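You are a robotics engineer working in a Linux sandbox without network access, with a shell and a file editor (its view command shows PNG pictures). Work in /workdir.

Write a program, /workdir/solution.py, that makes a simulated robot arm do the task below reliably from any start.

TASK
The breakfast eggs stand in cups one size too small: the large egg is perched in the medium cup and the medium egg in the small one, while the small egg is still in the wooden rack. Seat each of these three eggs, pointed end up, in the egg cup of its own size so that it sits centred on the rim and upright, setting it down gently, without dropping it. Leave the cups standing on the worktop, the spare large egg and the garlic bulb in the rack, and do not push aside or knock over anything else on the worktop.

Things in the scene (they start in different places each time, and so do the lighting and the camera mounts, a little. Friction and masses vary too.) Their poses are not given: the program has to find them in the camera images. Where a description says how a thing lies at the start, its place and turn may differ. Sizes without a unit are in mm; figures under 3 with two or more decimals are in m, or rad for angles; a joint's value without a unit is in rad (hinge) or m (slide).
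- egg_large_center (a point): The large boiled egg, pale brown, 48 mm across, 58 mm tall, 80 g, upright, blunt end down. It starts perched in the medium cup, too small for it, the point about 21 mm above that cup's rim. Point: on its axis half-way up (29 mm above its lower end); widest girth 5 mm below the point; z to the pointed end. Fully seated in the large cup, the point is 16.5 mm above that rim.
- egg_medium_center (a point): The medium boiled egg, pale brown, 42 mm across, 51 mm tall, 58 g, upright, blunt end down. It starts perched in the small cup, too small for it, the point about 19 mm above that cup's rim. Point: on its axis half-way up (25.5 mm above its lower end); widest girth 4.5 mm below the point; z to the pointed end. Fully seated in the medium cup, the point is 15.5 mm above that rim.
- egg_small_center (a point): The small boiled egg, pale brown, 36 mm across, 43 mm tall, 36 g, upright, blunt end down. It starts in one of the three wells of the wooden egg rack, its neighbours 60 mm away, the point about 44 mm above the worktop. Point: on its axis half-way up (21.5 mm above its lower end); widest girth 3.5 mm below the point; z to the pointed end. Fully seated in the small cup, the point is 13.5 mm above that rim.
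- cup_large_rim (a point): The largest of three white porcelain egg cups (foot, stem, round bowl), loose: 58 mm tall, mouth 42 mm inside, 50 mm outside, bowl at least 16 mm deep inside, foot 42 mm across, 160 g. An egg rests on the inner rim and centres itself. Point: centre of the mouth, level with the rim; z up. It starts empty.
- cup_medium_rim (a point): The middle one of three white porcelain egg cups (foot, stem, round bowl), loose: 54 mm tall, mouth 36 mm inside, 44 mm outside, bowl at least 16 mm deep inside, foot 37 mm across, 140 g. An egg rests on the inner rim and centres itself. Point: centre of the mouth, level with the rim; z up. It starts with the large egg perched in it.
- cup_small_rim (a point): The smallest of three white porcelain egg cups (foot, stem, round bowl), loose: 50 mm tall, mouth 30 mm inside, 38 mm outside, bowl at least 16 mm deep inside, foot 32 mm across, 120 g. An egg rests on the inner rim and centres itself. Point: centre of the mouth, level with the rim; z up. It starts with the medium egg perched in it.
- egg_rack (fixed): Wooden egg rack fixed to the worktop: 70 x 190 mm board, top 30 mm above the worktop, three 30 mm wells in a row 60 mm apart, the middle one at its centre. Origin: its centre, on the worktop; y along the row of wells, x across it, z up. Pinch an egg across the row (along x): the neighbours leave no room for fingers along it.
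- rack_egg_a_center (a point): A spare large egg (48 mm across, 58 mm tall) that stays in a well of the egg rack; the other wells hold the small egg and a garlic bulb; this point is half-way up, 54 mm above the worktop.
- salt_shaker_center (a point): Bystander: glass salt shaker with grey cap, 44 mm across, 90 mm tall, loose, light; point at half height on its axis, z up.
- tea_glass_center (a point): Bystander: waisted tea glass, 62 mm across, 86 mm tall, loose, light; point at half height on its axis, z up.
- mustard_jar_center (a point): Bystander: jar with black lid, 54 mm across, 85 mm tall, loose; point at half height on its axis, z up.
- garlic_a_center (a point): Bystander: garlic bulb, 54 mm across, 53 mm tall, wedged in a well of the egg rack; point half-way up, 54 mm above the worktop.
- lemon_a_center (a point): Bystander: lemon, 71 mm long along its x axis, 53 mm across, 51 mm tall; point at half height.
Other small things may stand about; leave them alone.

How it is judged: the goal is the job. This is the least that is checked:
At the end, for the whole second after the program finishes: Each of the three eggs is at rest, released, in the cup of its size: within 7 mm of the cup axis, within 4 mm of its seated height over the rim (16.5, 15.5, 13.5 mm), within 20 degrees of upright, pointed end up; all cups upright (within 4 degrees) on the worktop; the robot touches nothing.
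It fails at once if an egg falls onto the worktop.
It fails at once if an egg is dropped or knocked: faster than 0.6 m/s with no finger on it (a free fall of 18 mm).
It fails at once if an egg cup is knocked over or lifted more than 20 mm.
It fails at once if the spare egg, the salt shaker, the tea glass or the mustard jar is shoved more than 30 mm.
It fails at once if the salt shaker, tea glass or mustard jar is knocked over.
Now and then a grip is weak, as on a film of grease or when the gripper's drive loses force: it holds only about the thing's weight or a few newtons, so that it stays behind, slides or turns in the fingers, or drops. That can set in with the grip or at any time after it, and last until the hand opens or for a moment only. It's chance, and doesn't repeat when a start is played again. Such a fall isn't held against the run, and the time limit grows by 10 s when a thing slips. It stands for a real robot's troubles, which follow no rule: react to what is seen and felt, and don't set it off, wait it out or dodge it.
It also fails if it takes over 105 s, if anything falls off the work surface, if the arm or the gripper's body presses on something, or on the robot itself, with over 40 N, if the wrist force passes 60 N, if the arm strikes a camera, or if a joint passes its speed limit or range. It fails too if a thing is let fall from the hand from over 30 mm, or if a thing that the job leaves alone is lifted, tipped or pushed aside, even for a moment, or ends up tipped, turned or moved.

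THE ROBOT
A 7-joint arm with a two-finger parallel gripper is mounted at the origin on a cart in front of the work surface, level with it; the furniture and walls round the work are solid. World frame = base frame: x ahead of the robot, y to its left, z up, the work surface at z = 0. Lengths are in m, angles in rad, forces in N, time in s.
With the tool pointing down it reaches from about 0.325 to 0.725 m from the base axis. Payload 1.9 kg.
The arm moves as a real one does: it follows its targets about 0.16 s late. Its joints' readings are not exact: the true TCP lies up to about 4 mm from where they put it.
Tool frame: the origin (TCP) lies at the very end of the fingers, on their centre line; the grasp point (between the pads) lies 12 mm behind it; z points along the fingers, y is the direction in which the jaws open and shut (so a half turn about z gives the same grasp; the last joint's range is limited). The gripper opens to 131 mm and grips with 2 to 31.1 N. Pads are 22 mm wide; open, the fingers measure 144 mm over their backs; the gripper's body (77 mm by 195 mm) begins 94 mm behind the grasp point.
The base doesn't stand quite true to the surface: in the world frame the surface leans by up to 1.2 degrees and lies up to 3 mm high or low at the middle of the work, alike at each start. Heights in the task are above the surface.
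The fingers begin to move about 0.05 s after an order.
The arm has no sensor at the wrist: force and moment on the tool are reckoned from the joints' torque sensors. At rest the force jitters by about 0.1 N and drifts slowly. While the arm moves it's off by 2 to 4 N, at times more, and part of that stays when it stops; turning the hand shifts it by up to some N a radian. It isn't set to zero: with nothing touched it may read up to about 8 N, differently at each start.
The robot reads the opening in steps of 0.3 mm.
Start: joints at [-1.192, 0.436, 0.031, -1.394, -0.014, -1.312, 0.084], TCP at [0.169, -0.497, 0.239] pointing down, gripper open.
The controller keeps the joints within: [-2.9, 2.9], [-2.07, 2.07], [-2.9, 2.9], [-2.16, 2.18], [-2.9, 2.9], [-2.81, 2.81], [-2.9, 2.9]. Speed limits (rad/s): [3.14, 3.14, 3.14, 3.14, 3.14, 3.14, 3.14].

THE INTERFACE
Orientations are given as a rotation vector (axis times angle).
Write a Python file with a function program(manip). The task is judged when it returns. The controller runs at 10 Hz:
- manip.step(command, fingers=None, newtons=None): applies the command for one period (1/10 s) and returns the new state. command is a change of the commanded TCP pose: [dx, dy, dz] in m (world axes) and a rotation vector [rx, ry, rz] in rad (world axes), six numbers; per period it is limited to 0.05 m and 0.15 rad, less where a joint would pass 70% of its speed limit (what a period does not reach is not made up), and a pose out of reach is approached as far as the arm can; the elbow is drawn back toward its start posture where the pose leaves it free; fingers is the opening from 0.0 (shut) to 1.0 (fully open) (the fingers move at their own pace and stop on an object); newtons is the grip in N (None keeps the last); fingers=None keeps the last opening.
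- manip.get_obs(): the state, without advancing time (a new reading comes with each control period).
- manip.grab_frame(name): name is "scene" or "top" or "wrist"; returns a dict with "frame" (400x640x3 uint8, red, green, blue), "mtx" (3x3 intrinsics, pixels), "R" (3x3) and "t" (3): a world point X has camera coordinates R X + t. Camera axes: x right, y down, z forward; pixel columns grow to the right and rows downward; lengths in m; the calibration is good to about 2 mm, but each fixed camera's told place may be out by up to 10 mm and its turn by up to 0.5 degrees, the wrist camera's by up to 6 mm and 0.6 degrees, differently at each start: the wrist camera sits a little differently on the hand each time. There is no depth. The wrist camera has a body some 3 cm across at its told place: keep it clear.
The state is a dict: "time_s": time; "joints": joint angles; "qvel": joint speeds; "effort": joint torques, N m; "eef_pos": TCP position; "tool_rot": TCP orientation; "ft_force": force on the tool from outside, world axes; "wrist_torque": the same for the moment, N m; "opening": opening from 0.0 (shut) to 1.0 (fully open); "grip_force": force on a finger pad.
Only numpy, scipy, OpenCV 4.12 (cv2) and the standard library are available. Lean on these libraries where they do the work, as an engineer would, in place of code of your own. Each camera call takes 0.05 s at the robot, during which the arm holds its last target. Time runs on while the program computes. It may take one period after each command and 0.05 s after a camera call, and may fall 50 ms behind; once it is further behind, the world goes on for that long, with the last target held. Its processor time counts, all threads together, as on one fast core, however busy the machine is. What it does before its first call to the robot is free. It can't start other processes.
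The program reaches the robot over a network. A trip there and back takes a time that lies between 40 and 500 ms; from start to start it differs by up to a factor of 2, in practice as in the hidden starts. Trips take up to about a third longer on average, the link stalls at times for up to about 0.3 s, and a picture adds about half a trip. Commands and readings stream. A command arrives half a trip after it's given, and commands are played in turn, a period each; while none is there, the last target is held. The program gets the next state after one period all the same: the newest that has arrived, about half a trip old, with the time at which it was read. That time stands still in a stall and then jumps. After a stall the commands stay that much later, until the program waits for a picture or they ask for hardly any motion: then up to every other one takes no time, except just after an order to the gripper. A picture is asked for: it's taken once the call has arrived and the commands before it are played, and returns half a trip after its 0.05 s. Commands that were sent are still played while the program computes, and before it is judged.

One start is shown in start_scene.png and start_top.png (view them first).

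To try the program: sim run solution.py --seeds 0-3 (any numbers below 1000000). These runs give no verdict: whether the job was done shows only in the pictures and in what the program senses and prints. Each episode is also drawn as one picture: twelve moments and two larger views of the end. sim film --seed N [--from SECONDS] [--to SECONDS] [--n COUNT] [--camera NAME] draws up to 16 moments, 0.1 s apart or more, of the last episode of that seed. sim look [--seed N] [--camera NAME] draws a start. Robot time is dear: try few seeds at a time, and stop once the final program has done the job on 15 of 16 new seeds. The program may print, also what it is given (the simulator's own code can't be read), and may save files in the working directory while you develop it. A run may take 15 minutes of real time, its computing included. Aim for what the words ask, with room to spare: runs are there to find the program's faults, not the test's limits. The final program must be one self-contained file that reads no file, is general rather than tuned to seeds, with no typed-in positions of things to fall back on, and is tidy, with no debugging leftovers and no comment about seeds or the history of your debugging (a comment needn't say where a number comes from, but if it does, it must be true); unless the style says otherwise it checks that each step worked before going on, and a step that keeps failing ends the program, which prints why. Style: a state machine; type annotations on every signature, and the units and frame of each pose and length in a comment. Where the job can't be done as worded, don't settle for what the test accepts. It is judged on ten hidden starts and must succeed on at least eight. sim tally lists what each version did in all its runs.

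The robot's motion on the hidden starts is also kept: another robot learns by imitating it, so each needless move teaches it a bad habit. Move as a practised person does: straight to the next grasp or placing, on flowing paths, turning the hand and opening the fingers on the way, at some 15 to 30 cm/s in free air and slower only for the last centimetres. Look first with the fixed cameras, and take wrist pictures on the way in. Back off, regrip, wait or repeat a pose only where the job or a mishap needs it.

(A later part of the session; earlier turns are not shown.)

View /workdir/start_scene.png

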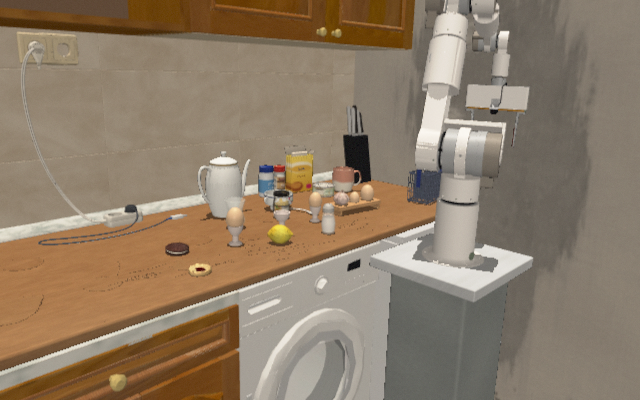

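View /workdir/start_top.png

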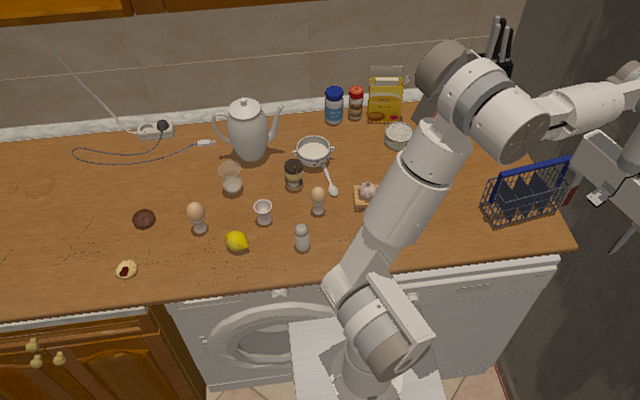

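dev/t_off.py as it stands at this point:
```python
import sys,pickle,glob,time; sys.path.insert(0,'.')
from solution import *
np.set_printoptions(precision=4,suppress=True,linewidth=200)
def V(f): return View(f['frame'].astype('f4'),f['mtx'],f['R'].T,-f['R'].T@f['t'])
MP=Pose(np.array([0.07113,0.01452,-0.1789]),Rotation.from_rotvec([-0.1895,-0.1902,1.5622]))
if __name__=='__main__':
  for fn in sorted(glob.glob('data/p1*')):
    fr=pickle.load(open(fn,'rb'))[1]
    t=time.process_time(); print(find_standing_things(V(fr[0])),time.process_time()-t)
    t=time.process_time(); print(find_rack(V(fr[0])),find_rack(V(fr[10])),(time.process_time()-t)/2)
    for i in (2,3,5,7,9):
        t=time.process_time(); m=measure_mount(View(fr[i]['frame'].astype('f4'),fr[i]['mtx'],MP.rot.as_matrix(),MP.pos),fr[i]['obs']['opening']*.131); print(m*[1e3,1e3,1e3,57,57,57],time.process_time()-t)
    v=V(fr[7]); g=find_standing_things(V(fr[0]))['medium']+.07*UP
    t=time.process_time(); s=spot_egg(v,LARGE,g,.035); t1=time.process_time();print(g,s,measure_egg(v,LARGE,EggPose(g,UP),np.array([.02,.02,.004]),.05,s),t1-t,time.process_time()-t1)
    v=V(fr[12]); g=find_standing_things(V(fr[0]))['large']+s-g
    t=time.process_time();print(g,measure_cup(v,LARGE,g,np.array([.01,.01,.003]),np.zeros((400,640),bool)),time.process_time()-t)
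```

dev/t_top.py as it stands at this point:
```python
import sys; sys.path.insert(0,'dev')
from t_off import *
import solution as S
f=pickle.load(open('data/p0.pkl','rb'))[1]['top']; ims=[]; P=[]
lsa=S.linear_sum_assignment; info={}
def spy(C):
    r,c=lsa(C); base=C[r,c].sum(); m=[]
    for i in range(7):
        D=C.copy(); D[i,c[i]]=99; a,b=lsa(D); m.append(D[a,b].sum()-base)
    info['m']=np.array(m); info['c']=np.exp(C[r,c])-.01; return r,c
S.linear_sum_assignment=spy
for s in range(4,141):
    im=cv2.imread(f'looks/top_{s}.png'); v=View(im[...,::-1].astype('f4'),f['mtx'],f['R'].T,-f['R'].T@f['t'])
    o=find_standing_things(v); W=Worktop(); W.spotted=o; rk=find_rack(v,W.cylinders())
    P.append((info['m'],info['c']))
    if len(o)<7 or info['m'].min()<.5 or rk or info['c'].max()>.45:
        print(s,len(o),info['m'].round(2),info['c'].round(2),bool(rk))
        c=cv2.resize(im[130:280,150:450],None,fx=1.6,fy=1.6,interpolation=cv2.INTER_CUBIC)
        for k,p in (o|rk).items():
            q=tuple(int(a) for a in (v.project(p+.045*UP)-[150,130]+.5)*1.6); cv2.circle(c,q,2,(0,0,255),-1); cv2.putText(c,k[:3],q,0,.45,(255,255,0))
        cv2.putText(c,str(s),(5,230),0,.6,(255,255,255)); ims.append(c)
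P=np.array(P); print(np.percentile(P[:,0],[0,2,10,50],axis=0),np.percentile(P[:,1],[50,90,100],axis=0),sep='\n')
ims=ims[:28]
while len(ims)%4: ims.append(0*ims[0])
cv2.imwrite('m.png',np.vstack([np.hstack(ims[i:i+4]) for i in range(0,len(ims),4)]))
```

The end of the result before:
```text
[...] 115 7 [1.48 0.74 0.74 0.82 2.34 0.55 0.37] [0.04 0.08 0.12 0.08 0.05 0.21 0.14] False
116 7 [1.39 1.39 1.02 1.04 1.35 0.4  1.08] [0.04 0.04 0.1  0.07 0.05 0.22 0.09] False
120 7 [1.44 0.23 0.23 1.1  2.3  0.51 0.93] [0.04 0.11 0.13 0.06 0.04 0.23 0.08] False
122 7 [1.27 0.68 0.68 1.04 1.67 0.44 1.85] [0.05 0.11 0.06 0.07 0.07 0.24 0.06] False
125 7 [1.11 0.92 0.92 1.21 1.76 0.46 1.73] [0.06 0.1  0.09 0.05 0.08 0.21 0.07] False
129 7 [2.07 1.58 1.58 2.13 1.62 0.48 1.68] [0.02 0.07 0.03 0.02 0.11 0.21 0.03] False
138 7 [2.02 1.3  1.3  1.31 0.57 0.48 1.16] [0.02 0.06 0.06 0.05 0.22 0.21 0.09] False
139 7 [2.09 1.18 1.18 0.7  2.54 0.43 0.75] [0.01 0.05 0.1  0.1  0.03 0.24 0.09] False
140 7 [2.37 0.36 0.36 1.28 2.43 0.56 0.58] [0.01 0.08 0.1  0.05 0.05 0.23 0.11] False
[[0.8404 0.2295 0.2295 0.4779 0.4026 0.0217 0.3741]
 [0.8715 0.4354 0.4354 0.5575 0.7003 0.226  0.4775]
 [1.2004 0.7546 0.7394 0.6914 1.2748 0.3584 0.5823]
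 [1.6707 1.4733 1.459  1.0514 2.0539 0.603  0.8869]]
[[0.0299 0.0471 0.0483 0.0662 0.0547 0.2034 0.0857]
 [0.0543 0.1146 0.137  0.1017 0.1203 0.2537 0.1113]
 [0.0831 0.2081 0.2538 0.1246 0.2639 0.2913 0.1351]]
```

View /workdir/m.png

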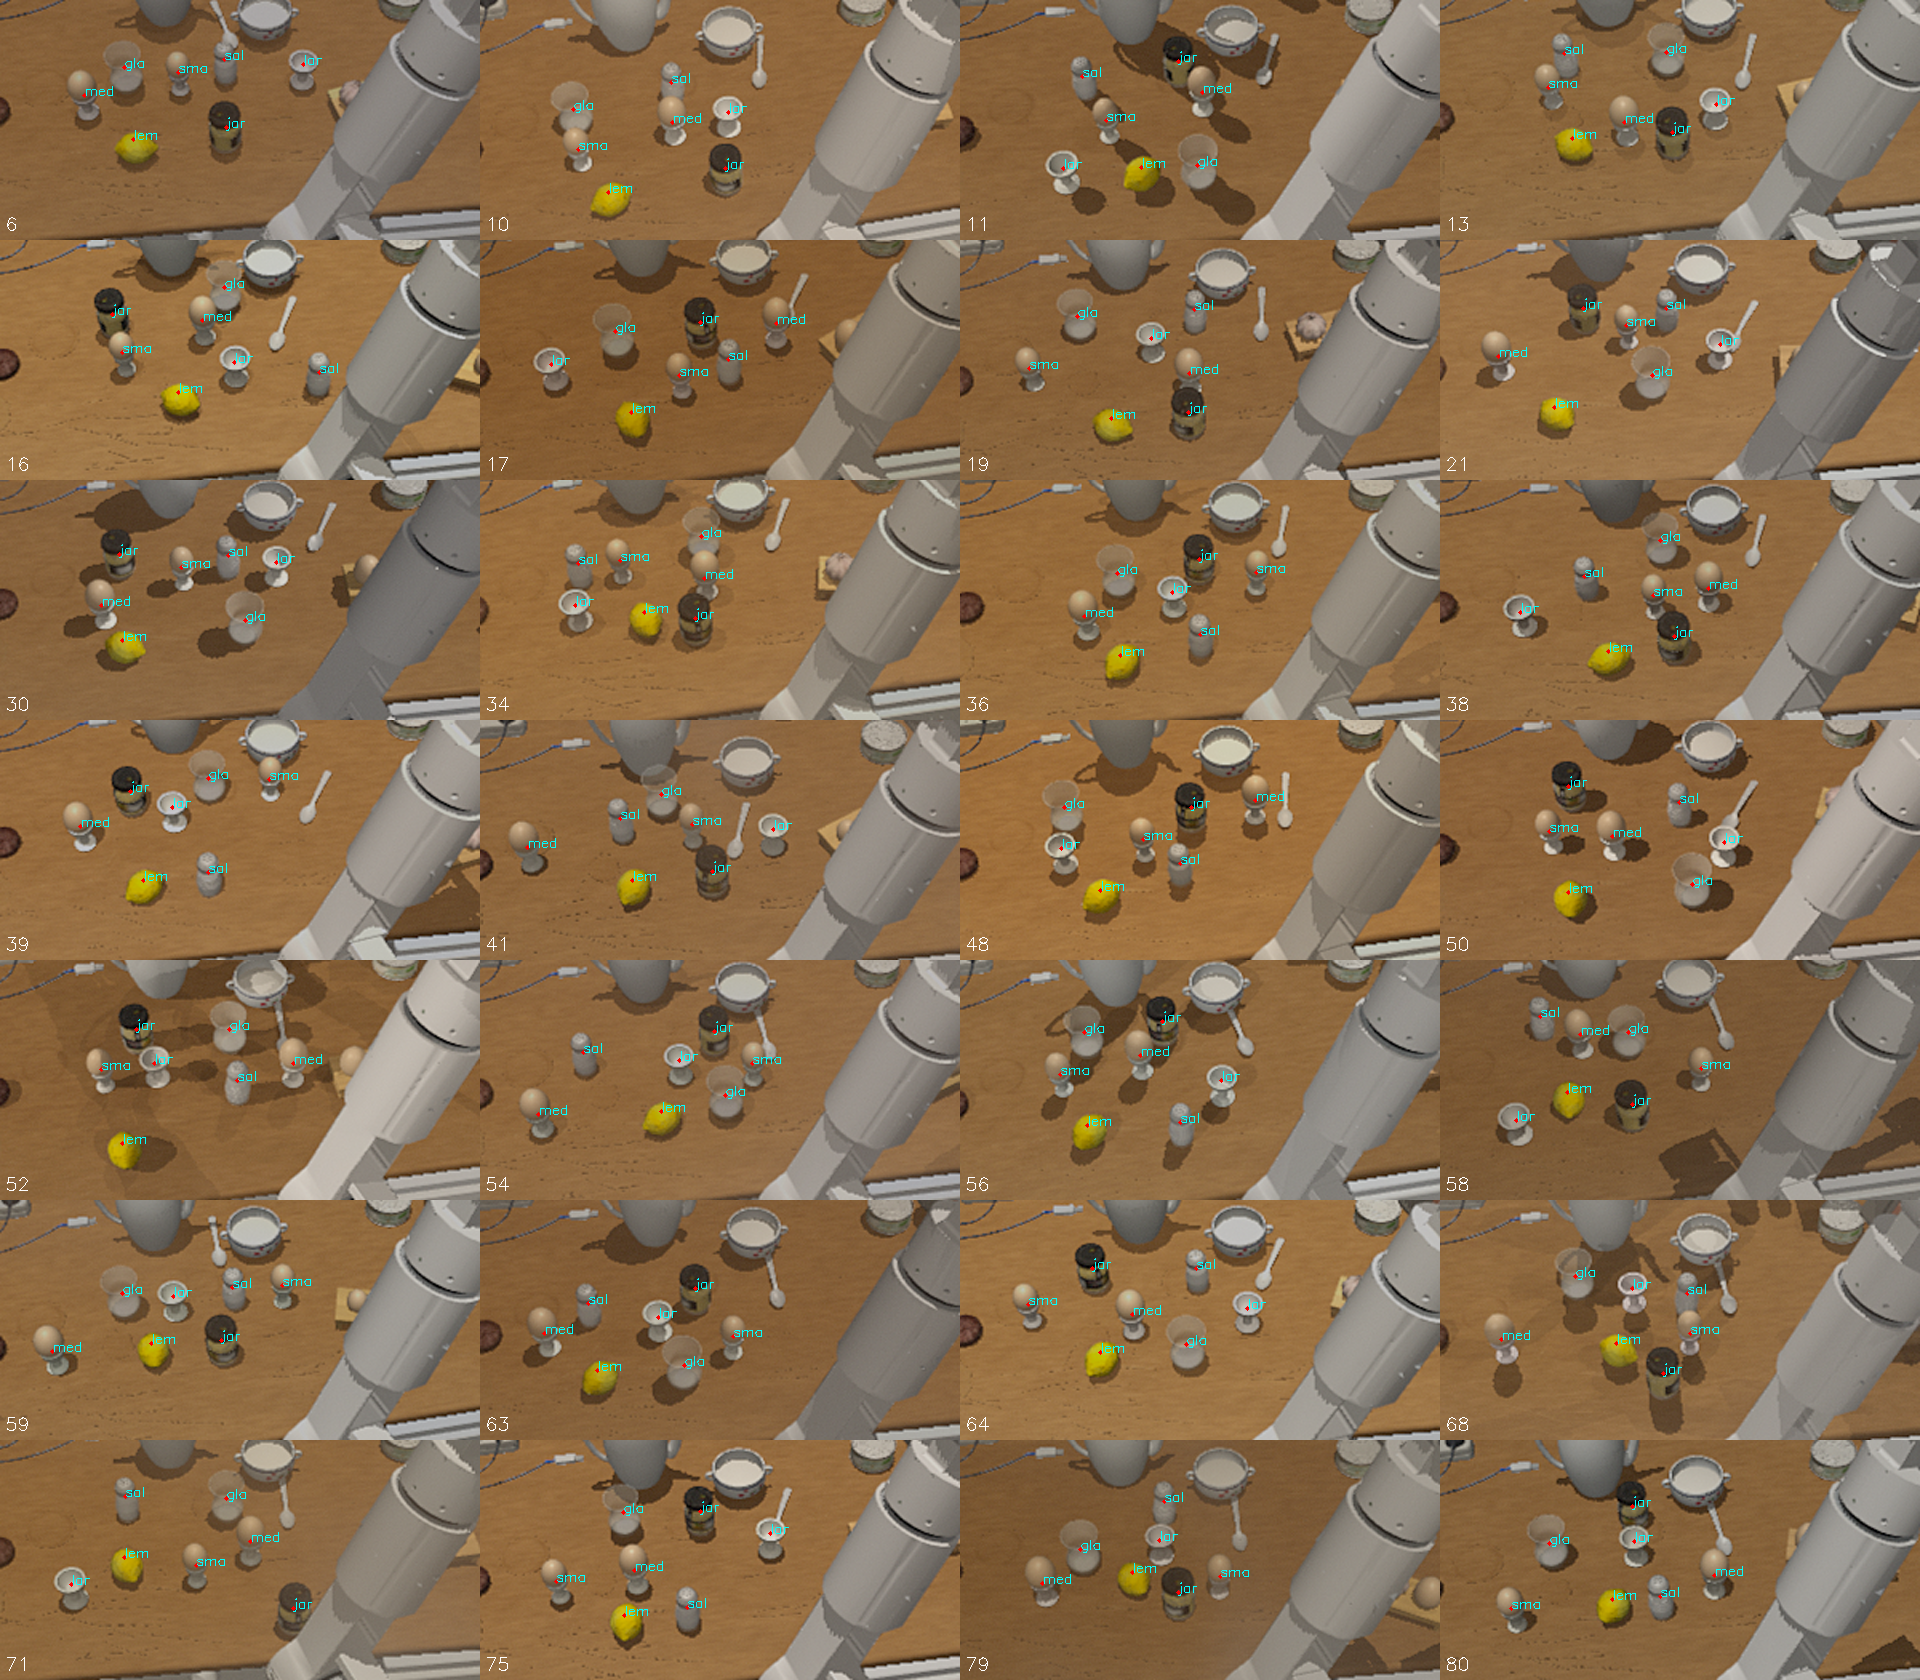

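```bash
cd /workdir && sed "s/info\['m'\].min()<.5 or/info['m'][:3].min()<.72 or/" dev/t_top.py > dev/t_top2.py && python3 dev/t_top2.py | head -20
cat > dev/t_rack.py <<'E'
import sys; sys.path.insert(0,'dev')
from t_off import *
for fn in sorted(glob.glob('data/r_*')):
    fr=[f for f in pickle.load(open(fn,'rb'))[1] if f['name']=='top']
    W=Worktop(); W.spotted=find_standing_things(V(fr[0])); out=[]
    for f in fr:
        t=time.process_time(); r=find_rack(V(f),W.cylinders()); out.append(r.get('well',None))
    print(fn,out,round(time.process_time()-t,3))
E
python3 dev/t_rack.py
```

View /workdir/m.png

```text
10 7 [1.82 0.31 0.31 0.81 2.06 0.62 1.45] [0.02 0.13 0.13 0.1  0.05 0.21 0.04] False
12 7 [1.58 0.59 0.59 0.52 1.47 0.72 0.74] [0.03 0.17 0.05 0.12 0.07 0.18 0.09] False
16 7 [1.53 0.5  0.5  1.49 1.85 0.48 1.06] [0.04 0.12 0.07 0.04 0.09 0.23 0.06] False
34 7 [1.58 0.54 0.54 0.74 1.35 0.14 2.05] [0.04 0.21 0.06 0.09 0.08 0.28 0.07] False
39 7 [1.95 1.31 0.56 1.75 2.3  0.5  1.14] [0.02 0.04 0.25 0.03 0.05 0.22 0.06] False
51 7 [2.02 0.69 0.69 1.05 2.27 0.92 0.68] [0.02 0.1  0.09 0.07 0.05 0.15 0.1 ] False
74 7 [1.64 0.53 0.53 0.87 0.71 0.6  0.76] [0.04 0.1  0.12 0.05 0.12 0.21 0.09] False
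82 7 [1.29 0.67 0.67 1.48 1.41 0.72 0.84] [0.05 0.06 0.19 0.04 0.11 0.16 0.09] False
98 7 [1.28 0.46 0.46 0.87 0.96 0.35 0.66] [0.05 0.12 0.15 0.09 0.15 0.25 0.12] False
120 7 [1.44 0.23 0.23 1.1  2.3  0.51 0.93] [0.04 0.11 0.13 0.06 0.04 0.23 0.08] False
122 7 [1.27 0.68 0.68 1.04 1.67 0.44 1.85] [0.05 0.11 0.06 0.07 0.07 0.24 0.06] False
140 7 [2.37 0.36 0.36 1.28 2.43 0.56 0.58] [0.01 0.08 0.1  0.05 0.05 0.23 0.11] False
[[0.8404 0.2295 0.2295 0.4779 0.4026 0.0217 0.3741]
 [0.8715 0.4354 0.4354 0.5575 0.7003 0.226  0.4775]
 [1.2004 0.7546 0.7394 0.6914 1.2748 0.3584 0.5823]
 [1.6707 1.4733 1.459  1.0514 2.0539 0.603  0.8869]]
[[0.0299 0.0471 0.0483 0.0662 0.0547 0.2034 0.0857]
 [0.0543 0.1146 0.137  0.1017 0.1203 0.2537 0.1113]
 [0.0831 0.2081 0.2538 0.1246 0.2639 0.2913 0.1351]]
data/r_2154288.pkl [None, array([ 0.3956, -0.2484, -0.    ])] 0.095
data/r_2154544.pkl [None, array([ 0.4564, -0.3002, -0.    ])] 0.106
data/r_2160757.pkl [None, array([ 0.4564, -0.3002, -0.    ])] 0.103
data/r_2160780.pkl [None, array([ 0.3956, -0.2484, -0.    ])] 0.097
data/r_2160792.pkl [None, array([ 0.4594, -0.2347, -0.    ])] 0.108
data/r_2160798.pkl [None, array([ 0.5265, -0.2189, -0.    ])] 0.097
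data/r_2162788.pkl [None, array([ 0.4713, -0.163 , -0.    ])] 0.108
data/r_2162818.pkl [None, array([ 0.4827, -0.2409, -0.    ])] 0.097
data/r_2162820.pkl [None, array([ 0.4454, -0.2296, -0.    ])] 0.101
data/r_2162846.pkl [None, array([ 0.3832, -0.2975, -0.    ])] 0.11
data/r_2163798.pkl [None, array([ 0.5265, -0.2189, -0.    ]), array([ 0.5265, -0.2189, -0.    ])] 0.097
data/r_2164955.pkl [None, array([ 0.427 , -0.2162, -0.    ])] 0.091
data/r_2164967.pkl [None, array([ 0.5035, -0.1139, -0.    ])] 0.096
data/r_2165008.pkl [None, array([ 0.4669, -0.1719, -0.    ])] 0.075
data/r_2165036.pkl [None, array([ 0.4896, -0.1998, -0.    ])] 0.098
```

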